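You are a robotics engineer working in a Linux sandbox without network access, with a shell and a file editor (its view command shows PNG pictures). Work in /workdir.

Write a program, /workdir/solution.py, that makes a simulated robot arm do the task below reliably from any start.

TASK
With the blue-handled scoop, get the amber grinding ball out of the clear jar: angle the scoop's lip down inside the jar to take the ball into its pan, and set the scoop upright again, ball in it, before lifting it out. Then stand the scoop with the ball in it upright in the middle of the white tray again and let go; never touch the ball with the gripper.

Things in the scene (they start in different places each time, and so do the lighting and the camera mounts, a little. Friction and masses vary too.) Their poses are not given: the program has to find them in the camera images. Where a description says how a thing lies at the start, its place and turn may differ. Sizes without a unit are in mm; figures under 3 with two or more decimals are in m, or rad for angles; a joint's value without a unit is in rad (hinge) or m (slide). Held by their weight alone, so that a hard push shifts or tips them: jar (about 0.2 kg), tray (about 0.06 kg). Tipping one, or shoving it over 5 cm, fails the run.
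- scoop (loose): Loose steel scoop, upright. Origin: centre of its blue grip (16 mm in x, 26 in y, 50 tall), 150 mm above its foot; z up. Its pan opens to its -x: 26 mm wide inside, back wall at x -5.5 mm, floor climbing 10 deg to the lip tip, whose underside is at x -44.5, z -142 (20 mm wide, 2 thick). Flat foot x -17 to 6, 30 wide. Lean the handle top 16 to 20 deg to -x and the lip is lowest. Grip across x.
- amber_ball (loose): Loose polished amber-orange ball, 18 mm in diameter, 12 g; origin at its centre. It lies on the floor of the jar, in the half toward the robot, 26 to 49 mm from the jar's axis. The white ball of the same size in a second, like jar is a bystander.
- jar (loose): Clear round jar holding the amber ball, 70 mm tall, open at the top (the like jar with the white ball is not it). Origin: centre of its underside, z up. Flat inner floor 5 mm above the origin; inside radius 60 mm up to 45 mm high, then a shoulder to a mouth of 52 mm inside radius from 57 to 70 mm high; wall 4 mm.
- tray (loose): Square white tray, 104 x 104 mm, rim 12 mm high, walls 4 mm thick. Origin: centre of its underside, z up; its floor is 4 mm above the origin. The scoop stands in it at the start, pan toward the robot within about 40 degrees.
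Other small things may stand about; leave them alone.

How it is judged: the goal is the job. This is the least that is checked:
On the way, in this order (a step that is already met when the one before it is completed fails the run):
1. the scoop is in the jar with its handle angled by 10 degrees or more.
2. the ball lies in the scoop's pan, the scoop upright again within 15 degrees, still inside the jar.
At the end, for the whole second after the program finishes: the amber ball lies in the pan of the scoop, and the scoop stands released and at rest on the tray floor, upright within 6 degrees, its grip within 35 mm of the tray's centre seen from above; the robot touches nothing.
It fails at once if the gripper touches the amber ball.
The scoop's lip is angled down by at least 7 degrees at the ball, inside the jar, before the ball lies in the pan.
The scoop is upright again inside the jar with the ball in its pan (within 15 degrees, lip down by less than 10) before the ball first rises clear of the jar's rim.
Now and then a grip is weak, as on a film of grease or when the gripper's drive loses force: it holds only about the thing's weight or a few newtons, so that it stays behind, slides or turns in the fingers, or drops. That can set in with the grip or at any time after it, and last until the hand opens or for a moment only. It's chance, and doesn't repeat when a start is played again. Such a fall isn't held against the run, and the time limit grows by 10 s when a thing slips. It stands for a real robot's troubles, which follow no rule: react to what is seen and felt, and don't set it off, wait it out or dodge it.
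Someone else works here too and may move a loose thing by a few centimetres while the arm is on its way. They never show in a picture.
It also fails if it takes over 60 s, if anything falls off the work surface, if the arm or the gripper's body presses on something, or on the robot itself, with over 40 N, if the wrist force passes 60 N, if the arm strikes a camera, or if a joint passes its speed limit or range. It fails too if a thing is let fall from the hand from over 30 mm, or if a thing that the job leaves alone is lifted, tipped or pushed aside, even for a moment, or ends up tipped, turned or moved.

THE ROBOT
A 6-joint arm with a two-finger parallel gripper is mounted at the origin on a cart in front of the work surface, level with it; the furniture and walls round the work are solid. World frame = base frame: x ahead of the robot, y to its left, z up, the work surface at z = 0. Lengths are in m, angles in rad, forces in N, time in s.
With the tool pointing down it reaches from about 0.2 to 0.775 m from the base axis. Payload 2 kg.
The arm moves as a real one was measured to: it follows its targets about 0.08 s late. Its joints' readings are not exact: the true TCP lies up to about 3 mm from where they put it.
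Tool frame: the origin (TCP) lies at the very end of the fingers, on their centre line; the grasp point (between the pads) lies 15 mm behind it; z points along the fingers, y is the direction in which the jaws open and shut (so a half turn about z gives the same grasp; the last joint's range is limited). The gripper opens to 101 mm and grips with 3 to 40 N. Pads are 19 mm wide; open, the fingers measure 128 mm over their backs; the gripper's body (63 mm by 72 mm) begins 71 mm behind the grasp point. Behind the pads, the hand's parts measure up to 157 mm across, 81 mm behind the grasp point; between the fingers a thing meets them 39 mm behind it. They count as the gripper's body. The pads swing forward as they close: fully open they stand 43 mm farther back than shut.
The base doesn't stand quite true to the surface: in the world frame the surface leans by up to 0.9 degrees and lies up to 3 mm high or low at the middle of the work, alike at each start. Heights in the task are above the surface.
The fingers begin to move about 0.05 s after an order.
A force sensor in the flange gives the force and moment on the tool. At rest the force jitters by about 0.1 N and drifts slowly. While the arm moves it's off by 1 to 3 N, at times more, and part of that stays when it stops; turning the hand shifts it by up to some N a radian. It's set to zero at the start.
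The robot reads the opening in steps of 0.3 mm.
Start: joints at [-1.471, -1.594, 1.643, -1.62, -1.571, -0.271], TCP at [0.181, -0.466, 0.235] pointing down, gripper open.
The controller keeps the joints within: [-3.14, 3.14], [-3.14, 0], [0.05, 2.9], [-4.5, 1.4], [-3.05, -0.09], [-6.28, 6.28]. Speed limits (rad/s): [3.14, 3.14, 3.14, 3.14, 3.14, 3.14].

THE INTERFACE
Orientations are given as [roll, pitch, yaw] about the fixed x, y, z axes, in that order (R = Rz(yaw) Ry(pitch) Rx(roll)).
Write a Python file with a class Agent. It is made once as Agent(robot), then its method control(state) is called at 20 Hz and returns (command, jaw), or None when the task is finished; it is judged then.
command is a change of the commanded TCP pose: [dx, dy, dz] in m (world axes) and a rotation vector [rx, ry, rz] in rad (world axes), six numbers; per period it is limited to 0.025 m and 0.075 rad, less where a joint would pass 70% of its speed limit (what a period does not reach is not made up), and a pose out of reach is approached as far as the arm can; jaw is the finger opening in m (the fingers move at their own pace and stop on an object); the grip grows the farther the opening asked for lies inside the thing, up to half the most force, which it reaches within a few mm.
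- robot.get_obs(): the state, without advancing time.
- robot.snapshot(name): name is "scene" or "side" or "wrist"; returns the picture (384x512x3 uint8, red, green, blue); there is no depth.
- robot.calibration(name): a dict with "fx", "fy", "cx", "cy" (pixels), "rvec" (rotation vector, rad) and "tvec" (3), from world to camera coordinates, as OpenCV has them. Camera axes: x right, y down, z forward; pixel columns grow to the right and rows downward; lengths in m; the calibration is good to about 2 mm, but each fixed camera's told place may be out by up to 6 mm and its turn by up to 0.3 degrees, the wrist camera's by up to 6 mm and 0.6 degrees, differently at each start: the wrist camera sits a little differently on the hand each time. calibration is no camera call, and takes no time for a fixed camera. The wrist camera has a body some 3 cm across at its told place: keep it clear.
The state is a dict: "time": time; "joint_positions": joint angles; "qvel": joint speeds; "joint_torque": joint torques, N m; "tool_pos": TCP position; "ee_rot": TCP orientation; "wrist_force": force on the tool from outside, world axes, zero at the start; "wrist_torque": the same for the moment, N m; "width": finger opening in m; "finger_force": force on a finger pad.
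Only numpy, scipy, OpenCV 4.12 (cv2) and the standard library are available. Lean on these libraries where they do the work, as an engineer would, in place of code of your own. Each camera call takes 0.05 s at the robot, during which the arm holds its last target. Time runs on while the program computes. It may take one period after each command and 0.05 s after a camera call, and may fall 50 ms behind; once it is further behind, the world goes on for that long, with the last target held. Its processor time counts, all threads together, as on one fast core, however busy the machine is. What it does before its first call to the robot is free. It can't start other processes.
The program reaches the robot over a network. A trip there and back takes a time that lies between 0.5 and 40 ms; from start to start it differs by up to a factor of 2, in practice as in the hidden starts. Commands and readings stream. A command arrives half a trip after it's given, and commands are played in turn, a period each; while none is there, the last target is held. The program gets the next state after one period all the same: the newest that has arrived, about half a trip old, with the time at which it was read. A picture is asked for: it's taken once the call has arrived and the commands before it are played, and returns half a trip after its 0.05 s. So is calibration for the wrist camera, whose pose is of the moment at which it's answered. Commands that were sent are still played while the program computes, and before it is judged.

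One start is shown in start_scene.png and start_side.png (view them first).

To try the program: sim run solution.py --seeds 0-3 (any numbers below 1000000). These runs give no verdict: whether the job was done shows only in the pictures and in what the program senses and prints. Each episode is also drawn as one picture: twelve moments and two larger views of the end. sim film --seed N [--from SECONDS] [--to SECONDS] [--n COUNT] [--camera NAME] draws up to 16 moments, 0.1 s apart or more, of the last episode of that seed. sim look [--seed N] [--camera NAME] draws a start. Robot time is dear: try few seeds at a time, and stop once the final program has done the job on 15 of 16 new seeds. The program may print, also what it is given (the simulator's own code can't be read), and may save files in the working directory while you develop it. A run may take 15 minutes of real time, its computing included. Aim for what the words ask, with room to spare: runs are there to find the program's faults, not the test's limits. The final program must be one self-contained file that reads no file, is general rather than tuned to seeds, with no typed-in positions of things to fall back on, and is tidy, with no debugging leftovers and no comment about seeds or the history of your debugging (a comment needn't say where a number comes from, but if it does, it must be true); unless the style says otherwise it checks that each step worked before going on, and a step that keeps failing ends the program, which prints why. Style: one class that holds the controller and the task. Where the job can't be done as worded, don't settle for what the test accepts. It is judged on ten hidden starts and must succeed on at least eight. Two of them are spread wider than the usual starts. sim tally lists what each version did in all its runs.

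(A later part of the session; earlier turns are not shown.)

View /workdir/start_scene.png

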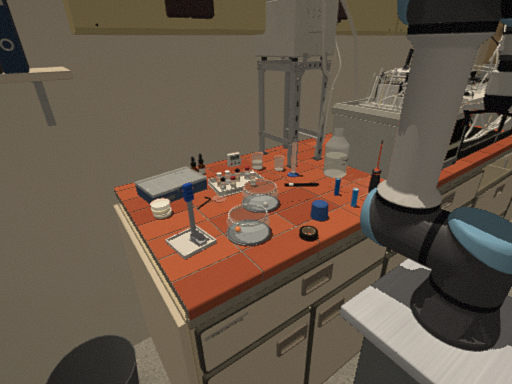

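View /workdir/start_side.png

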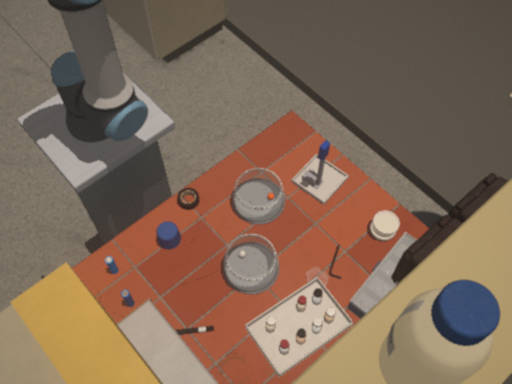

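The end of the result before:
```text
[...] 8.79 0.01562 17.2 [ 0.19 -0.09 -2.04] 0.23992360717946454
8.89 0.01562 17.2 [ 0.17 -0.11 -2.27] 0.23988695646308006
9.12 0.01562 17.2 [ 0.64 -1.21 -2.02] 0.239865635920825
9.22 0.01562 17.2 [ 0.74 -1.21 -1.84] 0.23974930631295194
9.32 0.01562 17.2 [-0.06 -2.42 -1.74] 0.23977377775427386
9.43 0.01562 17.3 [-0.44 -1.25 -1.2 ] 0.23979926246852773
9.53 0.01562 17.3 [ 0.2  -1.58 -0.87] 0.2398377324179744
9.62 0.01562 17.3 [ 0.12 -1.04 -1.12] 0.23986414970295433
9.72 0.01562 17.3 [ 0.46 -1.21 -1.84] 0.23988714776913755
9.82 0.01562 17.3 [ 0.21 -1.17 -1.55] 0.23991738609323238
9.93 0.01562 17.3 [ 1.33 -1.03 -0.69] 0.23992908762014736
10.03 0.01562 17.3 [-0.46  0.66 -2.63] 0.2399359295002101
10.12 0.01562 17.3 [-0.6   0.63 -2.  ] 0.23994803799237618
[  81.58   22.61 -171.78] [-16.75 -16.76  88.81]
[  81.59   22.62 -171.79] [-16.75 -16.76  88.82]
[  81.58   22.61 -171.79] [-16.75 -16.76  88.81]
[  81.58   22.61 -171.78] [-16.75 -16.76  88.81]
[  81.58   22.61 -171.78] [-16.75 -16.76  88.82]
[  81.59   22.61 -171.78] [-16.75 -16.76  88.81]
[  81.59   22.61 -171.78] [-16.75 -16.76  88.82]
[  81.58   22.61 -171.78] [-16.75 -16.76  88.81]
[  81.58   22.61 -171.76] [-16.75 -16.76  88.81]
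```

```bash
cd /workdir; cat > dev/t2.py <<'E'
import cv2,numpy as np,glob,pickle,itertools,time
from scipy.spatial.transform import Rotation as Rot
from scipy.optimize import least_squares
np.set_printoptions(precision=2,suppress=True,linewidth=150)
A=np.linspace(0,2*np.pi,32,endpoint=False); N=np.c_[np.cos(A),np.sin(A)]
S=np.array(list(itertools.product((-1,1),repeat=3)))
def outline(im,c):
    f=cv2.GaussianBlur(im.astype('f4'),(0,0),.7); b=(f[...,2]-np.maximum(f[...,0],f[...,1]))/(f.sum(2)+30)
    b=np.maximum(b,0)
    n,l,st,ce=cv2.connectedComponentsWithStats((b>.07).astype('u1'))
    i=min([i for i in range(1,n) if st[i,4]>150],key=lambda i:np.linalg.norm(ce[i]-c))
    x,y,w,h=st[i,:4]+[-3,-3,6,6]; lev=np.median(b[l==i])
    crop=(b*cv2.dilate((l==i).astype('u1'),np.ones((3,3))))[y:y+h,x:x+w]
    m=cv2.resize(crop,None,fx=4,fy=4,interpolation=cv2.INTER_LINEAR)>.4*lev
    P=(cv2.convexHull(cv2.findNonZero(m.astype('u1')))[:,0]+.5)/4-.5+[x,y]
    return (P@N.T).max(0),lev
out=[]
for k,f in enumerate(sorted(glob.glob('dev/ex_*'))):
    p,l=pickle.load(open(f,'rb'))
    V=[(im,c,st) for n,im,c,st in p if n=='wrist'][1:4]
    g=V[0][2]['tool_pos'][:2]
    O=[outline(im,(222,190)) for im,c,st in V]; print([o[1] for o in O])
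    def pr(c,P):
        Q=P@cv2.Rodrigues(c['rvec'])[0].T+c['tvec']; return Q[:,:2]/Q[:,2:]*c['fx']+[c['cx'],c['cy']],c['fx']/Q[:,2]
    def res(x):
        r=x[4]; P=Rot.from_euler('z',x[3]).apply(S*(np.array([.008,.013,.025])-r))+x[:3]; o=[]
        for (im,c,st),(h,_) in zip(V,O):
            u,s=pr(c,P); o.append((u@N.T+(r*s)[:,None]).max(0)-h+x[5])
        return np.concatenate(o)
    rs=[least_squares(res,[*g,.154,y,.003,0],x_scale=[.001,.001,.001,.05,.001,1]) for y in (0,.8,1.6,2.4)]
    r=min(rs,key=lambda r:r.cost); print([round(q.cost,1) for q in rs],(r.x[:3]-[*g,0])*1e3,np.degrees(r.x[3]),r.x[4]*1e3,r.x[5],r.fun.std()); print(r.fun.reshape(3,-1)[2])
    x=r.x
    pan=np.array([(a,s*b,c) for a,b,c in [(6,15,-150),(-17,15,-150),(-39,15,-143),(-39,15,-134),(-4,15,-134),(-44.5,10,-142),(-44.5,10,-140)] for s in(1,-1)])*1e-3
    row=[]
    for im,c,st in V:
        o=cv2.resize(im[100:200,180:290,::-1],None,fx=5,fy=5,interpolation=cv2.INTER_CUBIC)
        for fl,col in((0,(0,255,0)),(np.pi,(0,0,255))):
            u,_=pr(c,Rot.from_euler('z',x[3]+fl).apply(pan)+x[:3])
            cv2.polylines(o,[cv2.convexHull(((u-[180,100]+.5)*5).astype('i4'))],True,col)
        row.append(o)
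    out.append(np.hstack(row))
cv2.imwrite('dev/o.png',np.vstack(out))
E
python3 dev/t2.py
```

View /workdir/dev/o.png

```text
[np.float32(0.16161485), np.float32(0.15476945), np.float32(0.15700555)]
[np.float64(34.9), np.float64(35.2), np.float64(7.9), np.float64(35.2)] [  3.52  -3.93 152.61] 85.55327206790999 4.977982090235356 -1.2769352967478533 0.4064503072818249
[ 0.72 -1.34 -0.82 -0.71 -0.54 -0.72 -0.72 -0.47  0.06  0.18  0.31  0.37  0.03 -0.05  0.16  0.28  0.64  0.42  0.11 -0.23 -0.08 -0.16 -0.19 -0.02
  0.4  -0.15 -1.31 -0.27 -0.09 -0.    0.08  0.28]
[np.float32(0.19058497), np.float32(0.19229604), np.float32(0.19320306)]
[np.float64(5.0), np.float64(5.0), np.float64(698.9), np.float64(5.0)] [ -5.32  -1.01 158.62] -2.6638763794512976 4.821939759408038 -1.1344059990500037 0.32303772532944064
[ 0.13 -0.7  -0.48 -0.16 -0.29 -0.5  -0.37 -0.05  0.13  0.18  0.15 -0.04  0.01  0.04  0.39  0.26 -0.26  1.05  0.38  0.68  0.57  0.49  0.5  -0.04
 -0.34 -0.39 -0.36 -0.22 -0.21 -0.06  0.17  0.07]
[np.float32(0.20913729), np.float32(0.20493607), np.float32(0.20944902)]
[np.float64(9.8), np.float64(9.8), np.float64(726.0), np.float64(9.8)] [ -4.99  -5.22 156.84] 177.84640141022354 4.881719231154855 -0.6906658498495536 0.45078234094658864
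[ 0.8   0.1   0.09 -0.02  1.02  0.66  0.27  0.   -0.04 -0.07 -0.26  0.03 -0.   -0.32 -0.53 -0.52 -0.14 -0.15  0.26 -0.23 -0.19 -0.24 -0.21 -0.33
 -0.22 -0.21 -0.14  0.06  1.44  1.25  0.94  0.78]
```

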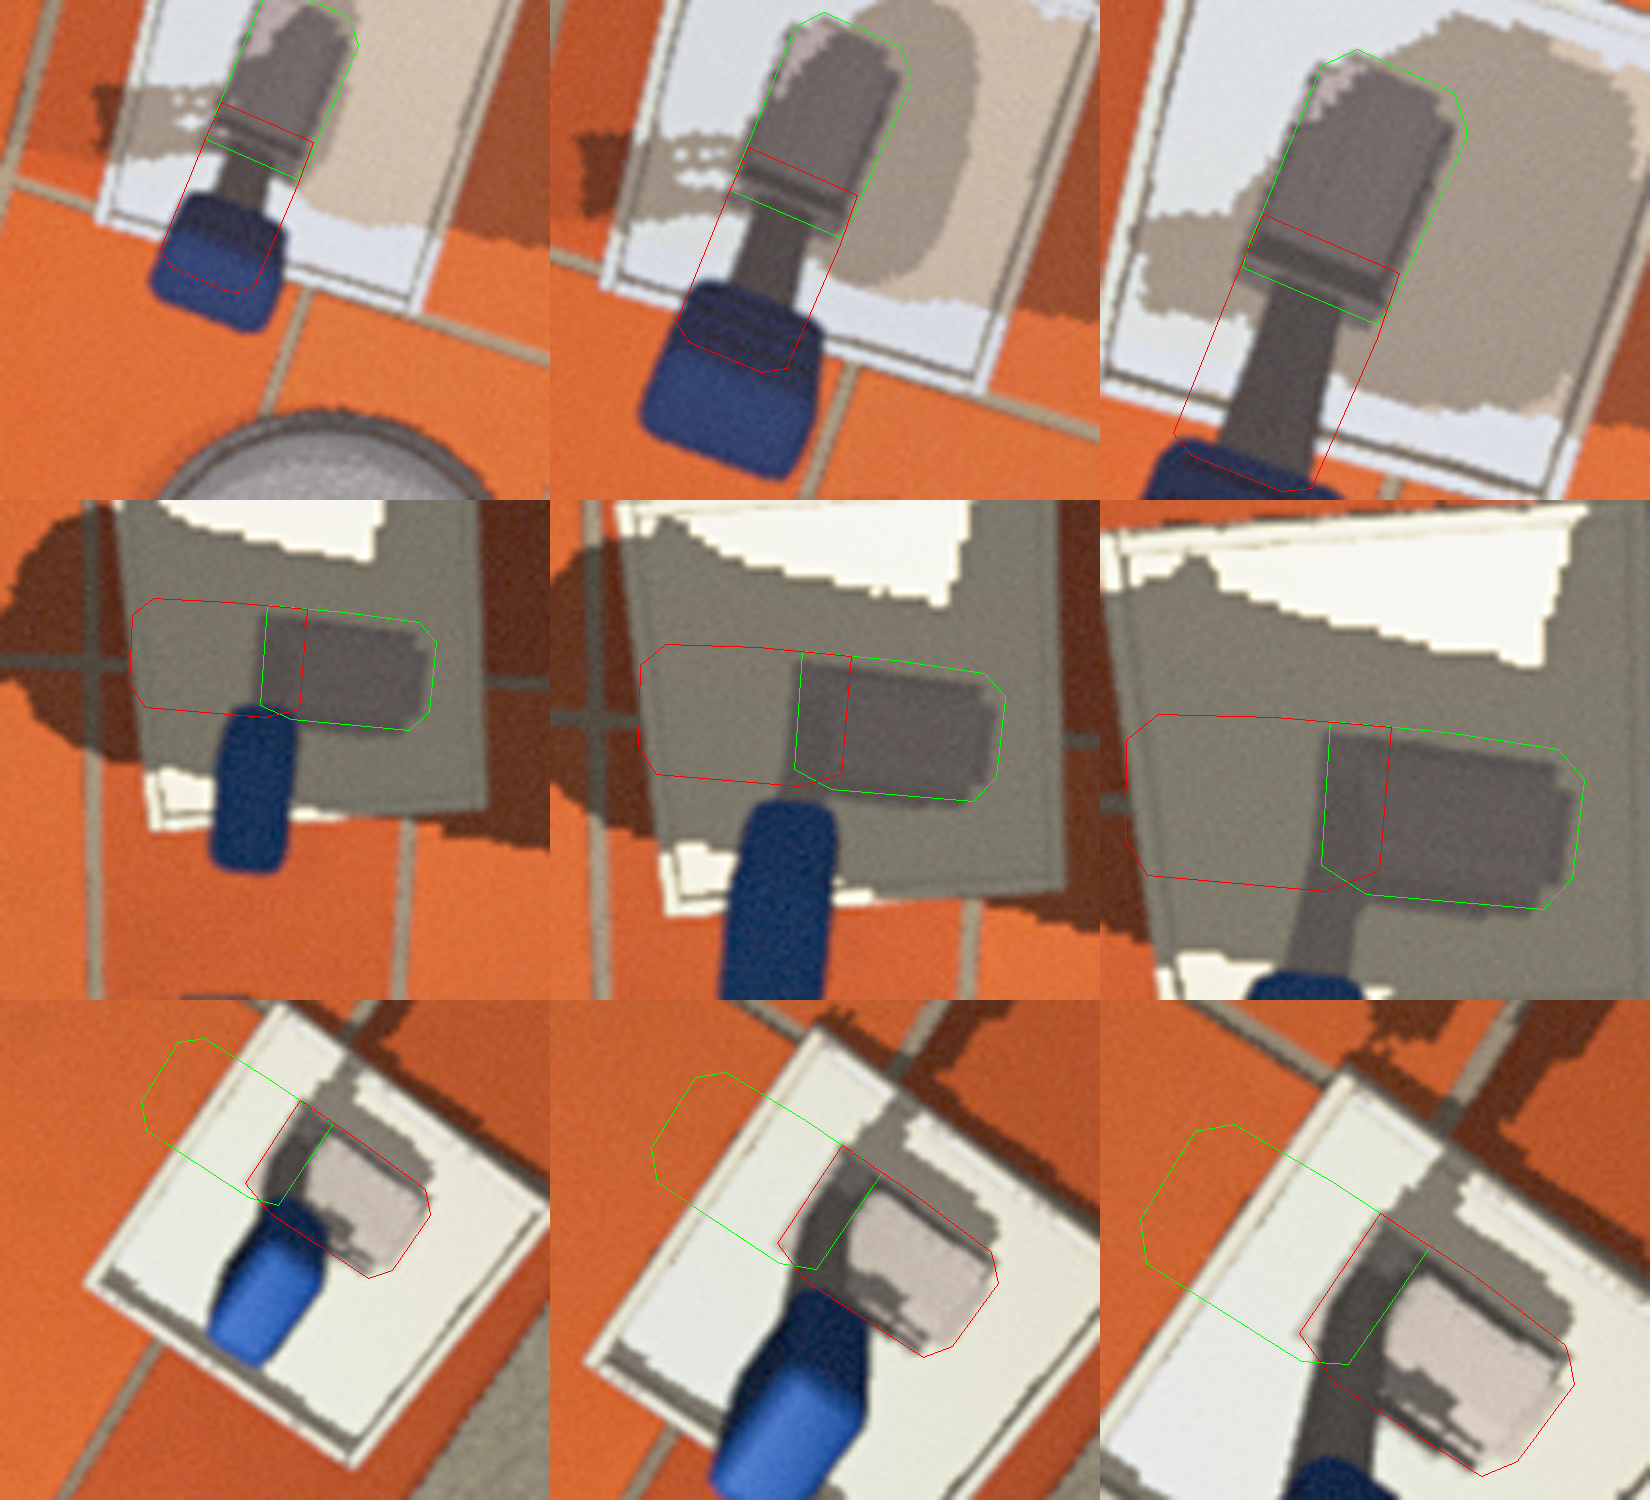

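```bash
cd /workdir; cat > solution.py <<'E'
"""Scoop the amber ball out of its jar and stand the loaded scoop in the tray.

The fixed cameras find the things roughly; the wrist camera measures each one
again just before it is used, and floor heights are found by touch. The lip
drives the ball along a radius of the jar until the wall lifts it into the pan.
Poses are 4x4 matrices; lengths are in metres.
"""
import itertools
from collections import namedtuple

import cv2
import numpy as np
from scipy.optimize import least_squares
from scipy.spatial.transform import Rotation

PERIOD = 0.05
UP = np.array([0.0, 0.0, 1.0])

# The scoop, in its own frame.
GRIP_ROUNDING = 0.005
GRIP_CORE = (np.array(list(itertools.product((-1, 1), repeat=3)))
             * (np.array([0.008, 0.013, 0.025]) - GRIP_ROUNDING))
GRIP_THICKNESS = 0.016
FOOT = np.array([0.0, 0.0, -0.150])
LIP = np.array([-0.0445, 0.0, -0.142])
PAN_CENTRE = np.array([-0.019, 0.0, -0.150])
BALL_SEAT = np.array([-0.0145, 0.0, -0.136])
PAN_CORNERS = 1e-3 * np.array([(x, side * y, z) for side in (-1, 1) for x, y, z in (
    (6, 15, -150), (-17, 15, -150), (-39, 15, -143), (-39, 15, -134), (-4, 15, -134),
    (-44.5, 10, -142), (-44.5, 10, -140))])
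# The scoop in the tool frame, gripped as intended.
IDEAL_HOLD = np.array([[0, -1, 0, 0], [-1, 0, 0, 0], [0, 0, -1, -0.020], [0, 0, 0, 1.0]])

BALL_RADIUS = 0.009
JAR_INSIDE, JAR_OUTSIDE, JAR_FLOOR, JAR_HEIGHT = 0.060, 0.064, 0.005, 0.070
TRAY_HALF, TRAY_FLOOR, TRAY_RIM = 0.052, 0.004, 0.012

LEAN = np.radians(20)
CARRY_HEIGHT = JAR_HEIGHT + 0.018       # of the foot
LOOK_HEIGHT = 0.235                     # of the TCP
JAW_WIDE, JAW_READY = 0.100, 0.050
FORCE_LIMIT = 20.0
TOUCH_FORCE = 2.0

# Image directions along which the grip's outline is measured.
NORMALS = np.array([(np.cos(a), np.sin(a)) for a in np.arange(32) * np.pi / 16])
OUTLINE_SHRINK = 1.1                    # pixels that the colour threshold takes off

# mount is the camera's pose in the world (fixed cameras) or the tool's pose (wrist).
View = namedtuple("View", "image matrix mount on_wrist")


class Failure(Exception):
    """The task cannot go on."""


class Slip(Exception):
    """The scoop has moved in the fingers."""


def pose(rotation, position):
    result = np.eye(4)
    result[:3, :3], result[:3, 3] = rotation.as_matrix(), position
    return result


def nudge(shift=(0, 0, 0), turn=(0, 0, 0)):
    return pose(Rotation.from_rotvec(turn), shift)


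def apply(frame, points):
    return points @ frame[:3, :3].T + frame[:3, 3]


def turn_between(a, b):
    """Rotation vector, in world axes, from pose a to pose b."""
    return Rotation.from_matrix(b[:3, :3] @ a[:3, :3].T).as_rotvec()


def bearing(vector):
    return np.arctan2(vector[1], vector[0])


def scoop_pose(anchor, place, heading, lean=0.0):
    """Scoop with its point anchor at place, its pan opening and leaning toward heading."""
    rotation = Rotation.from_euler("yz", [-lean, heading + np.pi])
    return pose(rotation, np.asarray(place) - rotation.apply(anchor))


def tool_down(place, yaw):
    return pose(Rotation.from_euler("xz", [np.pi, yaw]), place)


def blueness(image):
    return np.maximum(image[..., 2] - image[..., :2].max(-1), 0) / (image.sum(-1) + 30)


def warmth(image):
    return (image[..., 0] - image[..., 2]) / (image.sum(-1) + 10)


def redness(image):
    """1 on the bench and the amber ball, lit or shaded; 0 on anything grey or white."""
    return np.clip((warmth(image) - 0.15) / 0.15, 0, 1)


def contrast(plan, inner, outer):
    """Mean of plan over the mask outer less that over inner, centred on each cell."""
    kernel = outer / outer.sum() - inner / inner.sum()
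    return cv2.filter2D(plan, -1, kernel.astype(np.float32))


def grid(centre, half, step):
    ticks = np.arange(-round(half / step), round(half / step) + 1) * step
    return np.stack(np.meshgrid(ticks, ticks, indexing="ij"), -1) + np.asarray(centre)[:2]


def radii(cells, centre):
    return np.linalg.norm(cells - np.asarray(centre)[:2], axis=-1)


def peak(cells, score):
    """Place and height of the best score, interpolated between the cells."""
    i, j = np.unravel_index(np.argmax(score), score.shape)
    place = cells[i, j].copy()
    if 0 < i < len(score) - 1 and 0 < j < len(score) - 1:
        step = cells[1, 0, 0] - cells[0, 0, 0]
        for axis, (a, b, c) in enumerate((score[i - 1:i + 2, j], score[i, j - 1:j + 2])):
            place[axis] += step * 0.5 * (c - a) / (2 * b - a - c + 1e-9)
    return place, float(score[i, j])


class Agent:
    """Controller and task. The task is a generator that yields one command per period."""

    def __init__(self, robot):
        cv2.setNumThreads(1)
        self.robot = robot
        self.state = None
        self.target = None          # commanded tool pose
        self.jaw = JAW_WIDE
        self.hand_eye = None        # wrist camera in the tool frame
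        self.matrices = {}
        self.scoop = None           # last known pose of the scoop while it stands free
        self.hold = None            # scoop in the tool frame while it is gripped
        self.held_outline = None
        self.jars = []              # likelier jar first
        self.tray = None
        self.jar_floor, self.tray_floor = JAR_FLOOR, TRAY_FLOOR
        self.steps = self.task()

    def control(self, state):
        self.state = state
        try:
            return next(self.steps), self.jaw
        except StopIteration:
            self.say("done: the scoop stands in the tray with the ball in its pan")
        except Failure as failure:
            self.say(f"stopped: {failure}")
        return None

    def say(self, text):
        print(f"{self.state['time']:5.1f} s  {text}")

    # ------------------------------------------------------------------ task

    def task(self):
        self.target = self.tool()
        self.survey()
        yield from self.swing_to_bench()
        for _ in range(4):
            try:
                yield from self.pick_scoop()
                if not self.ball_in_pan(self.look(), self.held_pose()):
                    yield from self.fetch_ball()
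                yield from self.stand_in_tray()
                if self.job_done():
                    return
            except Slip as slip:
                self.say(f"slip: {slip}")
                yield from self.set_down_after_slip()
        raise Failure("the scoop would not end up in the tray with the ball")

    def swing_to_bench(self):
        """Bring the hand round close to the base, clear of the tall things on the bench."""
        start, end = bearing(self.target[:3, 3]), bearing(self.scoop[:3, 3])
        middle = start + 0.6 * (end - start)
        place = [0.38 * np.cos(middle), 0.38 * np.sin(middle), 0.30]
        yield from self.move(tool_down(place, middle), speed=0.45, accel=1.5, settle=0)

    def pick_scoop(self):
        for _ in range(3):
            if not (yield from self.measure_scoop()):
                continue
            self.jaw = JAW_READY
            yield from self.move(self.scoop @ np.linalg.inv(IDEAL_HOLD), speed=0.15, accel=0.8)
            if (yield from self.close_on_grip()):
                return
            self.jaw = JAW_WIDE
            yield from self.wait(0.4)
            yield from self.move(nudge(0.08 * UP) @ self.target)
        raise Failure("could not grip the scoop")

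    def measure_scoop(self):
        """See the grip from three sides, which also corrects the wrist camera's mount."""
        place = np.append(self.scoop[:2, 3], LOOK_HEIGHT)
        yaw = bearing(place)
        sights = []
        for turn in (0.0, -np.pi / 2, None):
            if turn is None:
                goal = nudge(0.06 * UP) @ self.scoop @ np.linalg.inv(IDEAL_HOLD)
            else:
                goal = tool_down(np.append(self.scoop[:2, 3], LOOK_HEIGHT), yaw + turn)
            yield from self.move(goal, speed=0.4, accel=1.5)
            view = self.look()
            outline = self.grip_outline(view, self.scoop, reach=0.08)
            if outline is None:
                raise Failure("the scoop's grip is not where it was")
            sights.append((view, outline))
            self.scoop, hand_eye, misfit = self.fit_standing(sights, turn is not None)
            if misfit > 1.0:
                self.say(f"the views of the scoop disagree by {misfit:.1f} px")
                self.scoop = self.fit_standing(sights[-1:], True)[0]
                return False
            if len(sights) > 1:
                self.scoop = self.facing_its_pan(self.scoop, sights, hand_eye)
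        self.hand_eye = hand_eye
        self.say(f"scoop at {self.scoop[:3, 3].round(4)}, misfit {misfit:.2f} px")
        return True

    def close_on_grip(self):
        view = self.look()
        outline = self.grip_outline(view, self.scoop, reach=0.02)
        if outline is None or np.abs(outline - self.model_outline(view, self.scoop)).mean() > 3:
            self.say("the scoop is not between the fingers")
            return False
        self.jaw = 0.0
        yield from self.wait(0.65)
        if abs(self.state["width"] - GRIP_THICKNESS) > 0.002:
            self.say(f"the fingers closed to {self.state['width']:.4f} m, not on the grip's flats")
            return False
        self.hold = IDEAL_HOLD.copy()
        self.hold[[0, 2], 3] = (np.linalg.inv(self.tool()) @ self.scoop)[[0, 2], 3]
        self.held_outline = self.grip_outline(self.look(), self.held_pose(), reach=0.02)
        return self.held_outline is not None

    def fetch_ball(self):
        for _ in range(3):
            ball = yield from self.hover_over_ball()
            yield from self.lower_lip_behind(ball)
            if (yield from self.sweep_ball()):
                return
            self.say("the ball is not in the pan")
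        raise Failure("could not take the ball into the pan")

    def hover_over_ball(self):
        """Carry the scoop over the jar that holds the amber ball; return the ball's place."""
        yield from self.lift()
        for _ in range(4):
            jar, ball = self.jars[0]
            yield from self.carry(jar, bearing(ball - jar), LIP + [0.010, 0, -0.008])
            view = self.check_hold()
            seen = self.find_jar(view, jar, reach=0.07)
            ball = self.find_ball(view, seen)
            if ball is None:
                self.say("no amber ball in this jar")
                self.jars.reverse()
                continue
            self.jars[0] = seen, ball
            self.say(f"jar at {seen.round(4)}, ball at {(ball - seen).round(4)} from its axis")
            if np.linalg.norm(seen - jar) < 0.015:
                return ball
        raise Failure("the amber ball is in neither jar")

    def lip_pose(self, radius, height, lean):
        """Scoop with its lip on the jar's radius through the ball, height above the floor."""
        jar, ball = self.jars[0]
        outward = (ball - jar) / np.linalg.norm(ball - jar)
        place = np.append(jar + radius * outward, self.jar_floor + height)
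        return scoop_pose(LIP, place, bearing(outward), lean)

    def lip_start(self):
        jar, ball = self.jars[0]
        return np.clip(np.linalg.norm(ball - jar) - BALL_RADIUS - 0.008, 0.0, 0.030)

    def look_into_jar(self):
        view = self.check_hold()
        self.refine_hold(view)
        jar = self.find_jar(view, self.jars[0][0], reach=0.05)
        ball = self.find_ball(view, jar)
        self.jars[0] = jar, self.jars[0][1] if ball is None else ball
        self.say(f"jar {jar.round(4)} ball {None if ball is None else (ball - jar).round(4)}")

    def lower_lip_behind(self, ball):
        entry = np.clip(self.lip_start(), 0.012, 0.022)
        yield from self.move_scoop(self.lip_pose(entry, CARRY_HEIGHT, 0), settle=0.1)
        yield from self.move_scoop(self.lip_pose(entry, 0.036, 0), speed=0.08, settle=0)
        yield from self.move_scoop(self.lip_pose(self.lip_start(), 0.022, LEAN), LIP, spin=0.5)
        self.look_into_jar()
        yield from self.move_scoop(self.lip_pose(self.lip_start(), 0.008, LEAN), LIP, speed=0.04)
        self.jar_floor = yield from self.touch_down(LIP, depth=0.020)
        self.say(f"jar floor at {self.jar_floor:.4f}")
        yield from self.move(nudge(0.001 * UP) @ self.target)
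        self.look_into_jar()

    def sweep_ball(self):
        """Drive the ball up the lip against the wall, then right the scoop under it."""
        skim, end = 0.0005, JAR_INSIDE
        yield from self.move_scoop(self.lip_pose(self.lip_start(), skim, LEAN), LIP, settle=0)
        yield from self.move_scoop(self.lip_pose(end, skim, LEAN), LIP, speed=0.025)
        self.check_hold()
        yield from self.move_scoop(self.lip_pose(end - 0.001, 0.011, 0), LIP, spin=0.35, settle=0.4)
        self.check_hold()
        yield from self.move_scoop(self.lip_pose(0.020, 0.012, 0), speed=0.06, accel=0.2)
        return self.ball_in_pan(self.check_hold(), self.held_pose())

    def stand_in_tray(self):
        yield from self.lift()
        heading = bearing(-self.held_pose()[:3, 0])
        anchor = (FOOT + PAN_CENTRE) / 2
        yield from self.carry(self.tray, heading, anchor)
        view = self.check_hold()
        self.tray = self.find_tray([view], self.tray, reach=0.07)
        self.say(f"tray at {self.tray.round(4)}")
        for height in (0.030, 0.007):
            place = np.append(self.tray, self.tray_floor + height)
            yield from self.move_scoop(scoop_pose(anchor, place, heading), speed=0.1)
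            self.tray = self.find_tray([self.check_hold()], self.tray, reach=0.05)
        yield from self.touch_down(FOOT, depth=0.020)
        yield from self.let_go()

    def let_go(self):
        self.scoop = self.held_pose()
        self.hold = None
        self.jaw = JAW_READY
        yield from self.wait(0.5)
        yield from self.move(nudge(0.07 * UP) @ self.target, speed=0.15, accel=0.8)

    def job_done(self):
        view = self.look()
        outline = self.grip_outline(view, self.scoop, reach=0.05)
        if outline is None:
            return False
        self.scoop, _, misfit = self.fit_standing([(view, outline)], False)
        off_centre = np.linalg.norm(self.scoop[:2, 3] - self.find_tray([view], self.tray, 0.05))
        self.say(f"released {off_centre * 1e3:.0f} mm from the tray's centre, misfit {misfit:.2f}")
        return misfit < 1.5 and off_centre < 0.025 and self.ball_in_pan(view, self.scoop)

    def set_down_after_slip(self):
        for _ in range(10):
            yield from self.wait(0.1)
            self.look()
        raise Failure("slipped")

    # ---------------------------------------------------------------- motion

    def tool(self):
        return pose(Rotation.from_euler("xyz", self.state["ee_rot"]), self.state["tool_pos"])

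    def held_pose(self):
        return self.tool() @ self.hold

    def command(self, goal):
        step = np.append(goal[:3, 3] - self.target[:3, 3], turn_between(self.target, goal))
        self.target = goal
        return step

    def wait(self, seconds):
        for _ in range(round(seconds / PERIOD)):
            yield np.zeros(6)

    def move(self, goal, pivot=np.zeros(3), speed=0.25, accel=0.6, spin=1.35, settle=0.25):
        """Ease to goal, with the tool-frame point pivot on a straight line."""
        start = self.target
        origin = apply(start, pivot)
        travel, turn = apply(goal, pivot) - origin, turn_between(start, goal)
        length, angle = np.linalg.norm(travel), np.linalg.norm(turn)
        duration = max(1.5 * length / speed, np.sqrt(6 * length / accel),
                       1.5 * angle / spin, np.sqrt(6 * angle / 5.0))
        count = int(duration / PERIOD) + 1
        force = np.array(self.state["wrist_force"])
        for t in np.arange(1, count + 1) / count:
            share = t * t * (3 - 2 * t)
            rotation = Rotation.from_rotvec(share * turn) * Rotation.from_matrix(start[:3, :3])
            yield self.command(pose(rotation, origin + share * travel - rotation.apply(pivot)))
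            if np.linalg.norm(self.state["wrist_force"] - force) > FORCE_LIMIT:
                yield self.command(self.tool())
                raise Failure("the hand ran into something")
        yield from self.wait(settle)

    def move_scoop(self, goal, pivot=PAN_CENTRE, **pace):
        yield from self.move(goal @ np.linalg.inv(self.hold), apply(self.hold, pivot), **pace)

    def lift(self):
        rise = CARRY_HEIGHT - apply(self.held_pose(), FOOT)[2]
        yield from self.move(nudge(rise * UP) @ self.target, speed=0.12, settle=0.1)
        self.check_hold()

    def carry(self, place, heading, anchor):
        yield from self.move_scoop(scoop_pose(anchor, np.append(place, CARRY_HEIGHT), heading))

    def touch_down(self, point, depth):
        """Creep down until the scoop meets the floor; return the height there of its point."""
        forces = [self.state["wrist_force"][2]] * 3
        step = 0.008 * PERIOD
        for _ in range(int(depth / step)):
            yield self.command(nudge(-step * UP) @ self.target)
            forces.append(self.state["wrist_force"][2])
            if forces[-1] - np.median(forces[-12:-2]) > TOUCH_FORCE:
                contact, height = self.tool(), apply(self.held_pose(), point)[2]
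                yield self.command(nudge((contact[2, 3] - self.target[2, 3]) * UP) @ self.target)
                yield from self.wait(0.2)
                return height
        raise Failure("felt no floor under the scoop")

    # ---------------------------------------------------------------- cameras

    def look(self, name="wrist"):
        image = self.robot.snapshot(name).astype(np.float32)
        if name not in self.matrices:
            told = self.robot.calibration(name)
            matrix = np.array([[told["fx"], 0, told["cx"]], [0, told["fy"], told["cy"]]])
            mount = np.linalg.inv(nudge(np.ravel(told["tvec"]), np.ravel(told["rvec"])))
            self.matrices[name] = matrix, mount
            if name == "wrist":
                self.hand_eye = self.told_hand_eye = np.linalg.inv(self.tool()) @ mount
        matrix, mount = self.matrices[name]
        on_wrist = name == "wrist"
        return View(image, matrix, self.tool() if on_wrist else mount, on_wrist)

    def project(self, view, points, hand_eye=None):
        """Pixels of world points, and the pixels per metre at each."""
        camera = view.mount
        if view.on_wrist:
            camera = camera @ (self.hand_eye if hand_eye is None else hand_eye)
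        local = (points - camera[:3, 3]) @ camera[:3, :3]
        depth = np.maximum(local[..., 2:], 1e-3)
        return (local / depth) @ view.matrix.T, view.matrix[0, 0] / depth

    def plan(self, view, cells, height):
        """The picture as it falls on a level grid of cells."""
        pixels = self.project(view, np.dstack([cells, np.full(cells.shape[:2], height)]))[0]
        return cv2.remap(view.image, pixels.astype(np.float32), None, cv2.INTER_LINEAR)

    def survey(self):
        """Find scoop, tray and jars roughly, anywhere in reach, with the fixed cameras."""
        views = [self.look("side"), self.look("scene")]
        self.look()
        step = 0.004
        cells = grid((0.5, 0.0), 0.56, step)
        in_reach = np.abs(radii(cells, (0, 0)) - 0.53) < 0.25
        heights = TRAY_FLOOR - FOOT[2] + np.array([-0.018, 0, 0.018])
        blue = [sum(np.minimum(blueness(self.plan(view, cells, z)), 0.15) for z in heights)
                for view in views]
        place, score = peak(cells, cv2.GaussianBlur(blue[0] * blue[1], (0, 0), 1.0) * in_reach)
        if score < 0.01:
            raise Failure("the scoop's blue grip is not to be seen")
        self.scoop = scoop_pose(FOOT, np.append(place, TRAY_FLOOR), bearing(-place))
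        self.tray = self.find_tray(views, place, reach=0.04)

        discs = in_reach & (radii(cells, self.tray) > TRAY_HALF + JAR_OUTSIDE - 0.02)
        for view in views:
            discs = discs * np.maximum(self.disc_score(view, cells, 0.010), 0)
        found = []
        for _ in range(2):
            jar, _ = peak(cells, discs)
            discs[radii(cells, jar) < 0.11] = 0
            near = grid(jar, 0.075, 0.0015)
            spots = [self.ball_score(view, near, jar) for view in views]
            spots = [np.maximum(cv2.dilate(spot, np.ones((5, 5))), 0) + 0.02 for spot in spots]
            ball, score = peak(near, cv2.GaussianBlur(spots[0] * spots[1], (0, 0), 2))
            found.append((score, jar, ball))
        found.sort(key=lambda item: -item[0])
        self.jars = [(jar, ball) for _, jar, ball in found]
        self.say(f"survey {place.round(3)} {self.tray.round(3)} {[(round(s, 3), j.round(3), (b - j).round(3)) for s, j, b in found]}")

    def disc_score(self, view, cells, band):
        """How much the bench round each cell looks like the outline of a jar's grey base."""
        step = cells[1, 0, 0] - cells[0, 0, 0]
        beyond = radii(grid((0, 0), JAR_OUTSIDE + band, step), (0, 0)) - JAR_OUTSIDE
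        return contrast(redness(self.plan(view, cells, self.jar_floor)),
                        (beyond > -band) & (beyond < 0), (beyond >= 0) & (beyond < band))

    def ball_score(self, view, cells, jar):
        """How much each cell within the jar looks like a ball-sized amber spot."""
        step = cells[1, 0, 0] - cells[0, 0, 0]
        radius = radii(grid((0, 0), 1.5 * BALL_RADIUS, step), (0, 0)) / BALL_RADIUS
        amber = np.clip(warmth(self.plan(view, cells, self.jar_floor + BALL_RADIUS)), 0, 0.45)
        score = -contrast(amber, radius < 0.95, (radius > 1.05) & (radius < 1.45))
        return score * (radii(cells, jar) < JAR_INSIDE - BALL_RADIUS + 0.005)

    def find_jar(self, view, guess, reach):
        for band, step, reach in ((0.008, 0.002, reach), (0.004, 0.0008, 0.005)):
            cells = grid(guess, JAR_OUTSIDE + band + reach, step)
            guess, score = peak(cells, self.disc_score(view, cells, band)
                                * (radii(cells, guess) < reach))
        if score < 0.15:
            raise Failure("the jar is not where it was")
        return guess

    def find_ball(self, view, jar):
        cells = grid(jar, 0.072, 0.001)
        ball, score = peak(cells, self.ball_score(view, cells, jar))
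        return ball if score > 0.12 else None

    def find_tray(self, views, guess, reach):
        step, band = 0.002, 0.008
        cells = grid(guess, 1.5 * TRAY_HALF + band + reach, step)
        plan = sum(redness(self.plan(view, cells, self.tray_floor + 0.004)) for view in views)
        offsets = grid((0, 0), 1.5 * TRAY_HALF + band, step)
        scores = []
        for angle in np.radians(np.arange(0, 90, 7.5)):
            axes = Rotation.from_euler("z", angle).as_matrix()[:2, :2]
            beyond = np.abs(offsets @ axes).max(-1) - TRAY_HALF
            scores.append(contrast(plan, (beyond > -band) & (beyond < 0),
                                   (beyond >= 0) & (beyond < band)))
        place, score = peak(cells, np.max(scores, 0) * (radii(cells, guess) < reach))
        if score < 0.25 * len(views):
            raise Failure("the tray is not to be seen")
        return place

    def ball_in_pan(self, view, scoop):
        seat = apply(scoop, BALL_SEAT)
        cells = grid(seat, 0.028, 0.001)
        radius = radii(grid((0, 0), 0.013, 0.001), (0, 0)) / BALL_RADIUS
        amber = np.clip(warmth(self.plan(view, cells, seat[2])), 0, 0.45)
        score = -contrast(amber, radius < 0.95, (radius > 1.05) & (radius < 1.45))
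        place, score = peak(cells, score * (radii(cells, seat) < 0.011))
        self.say(f"in pan? {score:.2f} {((np.append(place, seat[2]) - seat) @ scoop[:3, :3] * 1e3).round(1)}")
        return score > 0.15

    # ------------------------------------------------------- the scoop's pose

    def grip_outline(self, view, scoop, reach):
        """Extent along NORMALS of the grip-sized blue patch nearest to the expected place."""
        centre, scale = self.project(view, scoop[:3, 3])
        blue = blueness(cv2.GaussianBlur(view.image, (0, 0), 0.7))
        count, labels, stats, centres = cv2.connectedComponentsWithStats(np.uint8(blue > 0.07))
        distance = np.linalg.norm(centres - centre, axis=1) / scale
        area = stats[:, cv2.CC_STAT_AREA] / scale ** 2
        fits = [i for i in range(1, count) if distance[i] < reach and 2.5e-4 < area[i] < 2e-3]
        if not fits:
            return None
        best = min(fits, key=distance.__getitem__)
        patch = labels == best
        grown = cv2.dilate(np.uint8(patch), np.ones((3, 3)), iterations=2)
        x, y, width, height = cv2.boundingRect(grown)
        fine = cv2.resize((blue * grown)[y:y + height, x:x + width], None, fx=4, fy=4)
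        hull = cv2.convexHull(cv2.findNonZero(np.uint8(fine > 0.4 * np.median(blue[patch]))))
        return (((hull[:, 0] + 0.5) / 4 - 0.5 + (x, y)) @ NORMALS.T).max(0)

    def model_outline(self, view, scoop, hand_eye=None):
        pixels, scale = self.project(view, apply(scoop, GRIP_CORE), hand_eye)
        return (pixels @ NORMALS.T + GRIP_ROUNDING * scale).max(0) - OUTLINE_SHRINK

    def fit_standing(self, sights, search):
        """Upright scoop and camera mount that best explain the outlines, and the misfit."""
        height = self.tray_floor - FOOT[2]
        known = (self.hand_eye - self.told_hand_eye)[:3, 3]

        def unpack(x):
            return (nudge(x[:3], x[3] * UP), nudge(x[4:]) @ self.told_hand_eye)

        def residuals(x):
            scoop, hand_eye = unpack(x)
            errors = [self.model_outline(view, scoop, hand_eye) - outline
                      for view, outline in sights]
            spread = 0.002 if len(sights) > 1 else 0.0001
            return np.concatenate(errors + [(x[4:] - known) / spread, [(x[2] - height) / 0.0005]])

        yaw = bearing(self.scoop[:3, 0])
        fits = [least_squares(residuals, np.r_[self.scoop[:3, 3], yaw + turn, known],
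                              x_scale=[1e-3] * 3 + [0.05] + [1e-3] * 3, max_nfev=15, ftol=1e-3)
                for turn in ((0, 1.0, -1.0) if search else (0,))]
        best = min(fits, key=lambda fit: fit.cost)
        return (*unpack(best.x), np.sqrt(2 * best.cost / len(best.fun)))

    def match_pan(self, view, scoop, reach, hand_eye=None):
        """Pixel shift that best lays the pan's outline on edges in the picture, and its score."""
        corners = self.project(view, apply(scoop, PAN_CORNERS), hand_eye)[0]
        hull = cv2.convexHull(corners.astype(np.float32))[:, 0]
        points, normals = [], []
        for a, b in zip(hull, np.roll(hull, -1, 0)):
            length = np.linalg.norm(b - a)
            for t in np.arange(1, length - 0.5, 1.5) / length:
                points.append(a + t * (b - a))
                normals.append(np.array([b[1] - a[1], a[0] - b[0]]) / length)
        shifts = grid((0, 0), reach, 0.5)
        places = shifts.reshape(-1, 1, 2) + points
        image = np.log(view.image + 20)
        outside, inside = (cv2.remap(image, np.float32(places + side * np.array(normals)), None,
                                     cv2.INTER_LINEAR) for side in (1.2, -1.2))
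        edge = np.linalg.norm(outside - inside, axis=-1)
        return peak(shifts, (edge / (edge + 0.25)).mean(1).reshape(shifts.shape[:2]))

    def facing_its_pan(self, scoop, sights, hand_eye):
        """The grip looks the same after a half turn; the pan tells which way round it is."""
        options = [scoop, scoop @ nudge(turn=np.pi * UP)]
        scores = [sum(self.match_pan(view, option, 3, hand_eye)[1] for view, _ in sights)
                  for option in options]
        self.say(f"pan {np.round(scores, 2)} {(hand_eye - self.told_hand_eye)[:3, 3].round(4)} {np.degrees(bearing(scoop[:3, 0])):.1f}")
        return options[int(np.argmax(scores))]

    def refine_hold(self, view):
        shift, score = self.match_pan(view, view.mount @ self.hold, 6)
        self.say(f"pan shift {shift.round(1)} {score:.2f}")

    def check_hold(self):
        """Take a wrist picture, and make sure from it that the scoop has not slipped."""
        view = self.look()
        outline = self.grip_outline(view, self.held_pose(), reach=0.05)
        if outline is None or self.state["width"] < GRIP_THICKNESS / 2:
            raise Slip("the scoop is out of the fingers")
        change = np.abs(outline - self.held_outline)
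        self.say(f"hold {change.mean():.2f} {change.max():.2f}")
        self.refine_hold(view)
        if change.mean() > 2.0:
            raise Slip("the scoop has moved in the fingers")
        return view
E
cat > dev/tail.py <<'E'

import pickle as _pk, os as _os
_Base=Agent
class _Rec:
    def __init__(s,r): s.r=r; s.pics=[]; s.cal={}; s.a=None
    def snapshot(s,n):
        im=s.r.snapshot(n); a=s.a
        s.pics.append(dict(n=n,im=im,st=a.state,hold=a.hold,he=a.hand_eye,scoop=a.scoop,jars=list(a.jars),jf=a.jar_floor)); return im
    def calibration(s,n):
        s.cal[n]=s.r.calibration(n); return s.cal[n]
    def get_obs(s): return s.r.get_obs()
class Agent(_Base):
    def __init__(s,robot):
        s.rec=_Rec(robot); s.rec.a=s; s.log=[]; super().__init__(s.rec)
    def control(s,st):
        try: o=super().control(st)
        except Exception:
            import traceback; print(traceback.format_exc()); o=None
        s.log.append((st,s.target,s.jaw))
        if o is None:
            k='%06d'%int(abs(s.rec.cal['side']['tvec'][0])*1e6); print('REC',k)
            _pk.dump((s.rec.pics,s.rec.cal,s.log),open('dev/rec/%s.pkl'%k,'wb'))
        return o
E
mkdir -p dev/rec; cat > dev/run.sh <<'E'
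cd /workdir; cat solution.py dev/tail.py > dev/d.py; sim run dev/d.py --seeds $1 | tee dev/last.txt
python3 - <<'P'
import re,os
t=open('dev/last.txt').read()
for b in re.split(r'(?m)^(?=seed \d+: )',t):
    m=re.match(r'seed (\d+):',b); k=re.search(r'REC (\d+)',b)
    if m and k: os.replace('dev/rec/%s.pkl'%k[1],'dev/rec/s%s.pkl'%m[1]); open('dev/rec/s%s.txt'%m[1],'w').write(b)
P
E
bash dev/run.sh 2-3
```

```text
seed 2: ran (34.88 s, 0.12 s of it while the program computed)
  peaks (forces smoothed over 0.04 s; joint_speed as a share of its limit): {'wrist_N': 7.66, 'joint_speed': 0.48}
  printed:
      0.0 s  survey [0.428 0.266] [0.408 0.286] [(0.009, array([0.614, 0.075]), array([ 0.03 , -0.032])), (0.002, array([0.595, 0.275]), array([ 0.046, -0.02 ]))]
      5.4 s  pan [1.15 0.54] [ 0.0027 -0.002   0.0046] -2.9
      6.6 s  pan [1.8  0.82] [ 0.0028 -0.002   0.0047] -3.9
      6.6 s  scoop at [0.4253 0.2596 0.1543], misfit 0.46 px
      8.4 s  in pan? 0.01 [-2.5  9.5 -0. ]
      9.7 s  hold 0.30 1.33
      9.7 s  pan shift [-1.3  1.8] 0.65
     12.7 s  hold 0.44 1.00
     12.7 s  pan shift [-1.5  2.1] 0.52
     12.7 s  jar at [0.6272 0.0563], ball at [ 0.0173 -0.0243] from its axis
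     13.5 s  hold 0.45 1.08
     13.5 s  pan shift [-1.  6.] 0.50
     13.5 s  jar at [0.6272 0.0564], ball at [ 0.0174 -0.0244] from its axis
     16.2 s  hold 0.51 1.03
     16.2 s  pan shift [-0.9  1.7] 0.50
     16.2 s  pan shift [-0.9  1.7] 0.50
     16.2 s  jar [0.6269 0.0565] ball [ 0.0166 -0.0229]
     18.4 s  jar floor at 0.0052
     18.8 s  hold 0.52 1.00
     18.8 s  pan shift [-1.3  1.8] 0.51
     18.8 s  pan shift [-1.3  1.8] 0.51
     18.8 s  jar [0.627  0.0567] ball [ 0.0167 -0.0229]
     22.1 s  hold 0.54 1.06
     22.1 s  pan shift [0.6 2.3] 0.50
     24.1 s  hold 0.43 0.76
     24.1 s  pan shift [6.  2.5] 0.53
     25.5 s  hold 0.43 0.92
     25.5 s  pan shift [-0.9  2.1] 0.54
     25.5 s  in pan? 0.39 [ 0.5 -2.   0. ]
     26.7 s  hold 0.41 0.76
     26.7 s  pan shift [-0.9  1.9] 0.52
     28.8 s  hold 0.38 1.41
     28.8 s  pan shift [-0.7  2.4] 0.66
     28.8 s  tray at [0.4039 0.2774]
     30.0 s  hold 0.39 1.41
     30.0 s  pan shift [-0.9  2.2] 0.66
     30.8 s  hold 0.27 0.71
     30.8 s  pan shift [-1.1  2.1] 0.64
     33.5 s  released 10 mm from the tray's centre, misfit 0.56
     33.5 s  in pan? 0.39 [-0.1 -4.2  0. ]
     33.5 s  done: the scoop stands in the tray with the ball in its pan
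    REC 448267
seed 3: ran (31.24 s, 0.12 s of it while the program computed)
  peaks (forces smoothed over 0.04 s; joint_speed as a share of its limit): {'wrist_N': 7.12, 'joint_speed': 0.42}
  printed:
      0.0 s  survey [0.577 0.025] [0.565 0.016] [(0.073, array([0.595, 0.201]), array([-0.029,  0.019])), (0.002, array([0.417, 0.229]), array([-0.042,  0.009]))]
      5.0 s  pan [1.15 0.63] [-0.0013 -0.0001  0.0049] -3.0
      5.8 s  pan [1.7  0.92] [-0.0014 -0.0002  0.0048] -3.2
      5.8 s  scoop at [0.5718 0.0241 0.1543], misfit 0.48 px
      7.5 s  in pan? 0.00 [-6.5 -2.4  0. ]
      8.8 s  hold 0.18 0.64
      8.8 s  pan shift [-1.9  2.2] 0.59
     10.5 s  hold 0.20 0.77
     10.5 s  pan shift [-1.8  2.5] 0.55
     10.5 s  jar at [0.5877 0.1995], ball at [-0.0249  0.021 ] from its axis
     13.3 s  hold 0.24 0.80
     13.3 s  pan shift [-1.4  2.2] 0.56
     13.3 s  pan shift [-1.4  2.2] 0.56
     13.3 s  jar [0.5878 0.2006] ball [-0.0239  0.0187]
     15.2 s  jar floor at 0.0072
     15.6 s  hold 0.19 0.80
     15.6 s  pan shift [-1.2  2.2] 0.58
     15.6 s  pan shift [-1.2  2.2] 0.58
     15.6 s  jar [0.5875 0.2005] ball [-0.0246  0.0187]
     18.9 s  hold 0.35 0.90
     18.9 s  pan shift [-2.4  2.1] 0.53
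     20.9 s  hold 0.33 0.90
     20.9 s  pan shift [-2.3  2.1] 0.58
     22.3 s  hold 0.35 1.15
     22.3 s  pan shift [-1.7  2.3] 0.58
     22.3 s  in pan? 0.40 [1.  5.2 0. ]
     23.5 s  hold 0.20 0.77
     23.5 s  pan shift [-1.5  2.4] 0.60
     25.1 s  hold 0.21 0.77
     25.1 s  pan shift [-1.8  2.2] 0.63
     25.1 s  tray at [0.5646 0.0199]
     26.3 s  hold 0.31 1.19
     26.3 s  pan shift [-2.   2.2] 0.57
     27.1 s  hold 0.36 0.98
     27.1 s  pan shift [-1.2  2.6] 0.54
     29.9 s  released 10 mm from the tray's centre, misfit 0.23
     29.9 s  in pan? 0.39 [1.1 5.7 0. ]
     29.9 s  done: the scoop stands in the tray with the ball in its pan
    REC 437824
seed 2 drawn, picture: /workdir/pics/film_7_2.png
seed 3 drawn, picture: /workdir/pics/film_7_3.png
2 run
```

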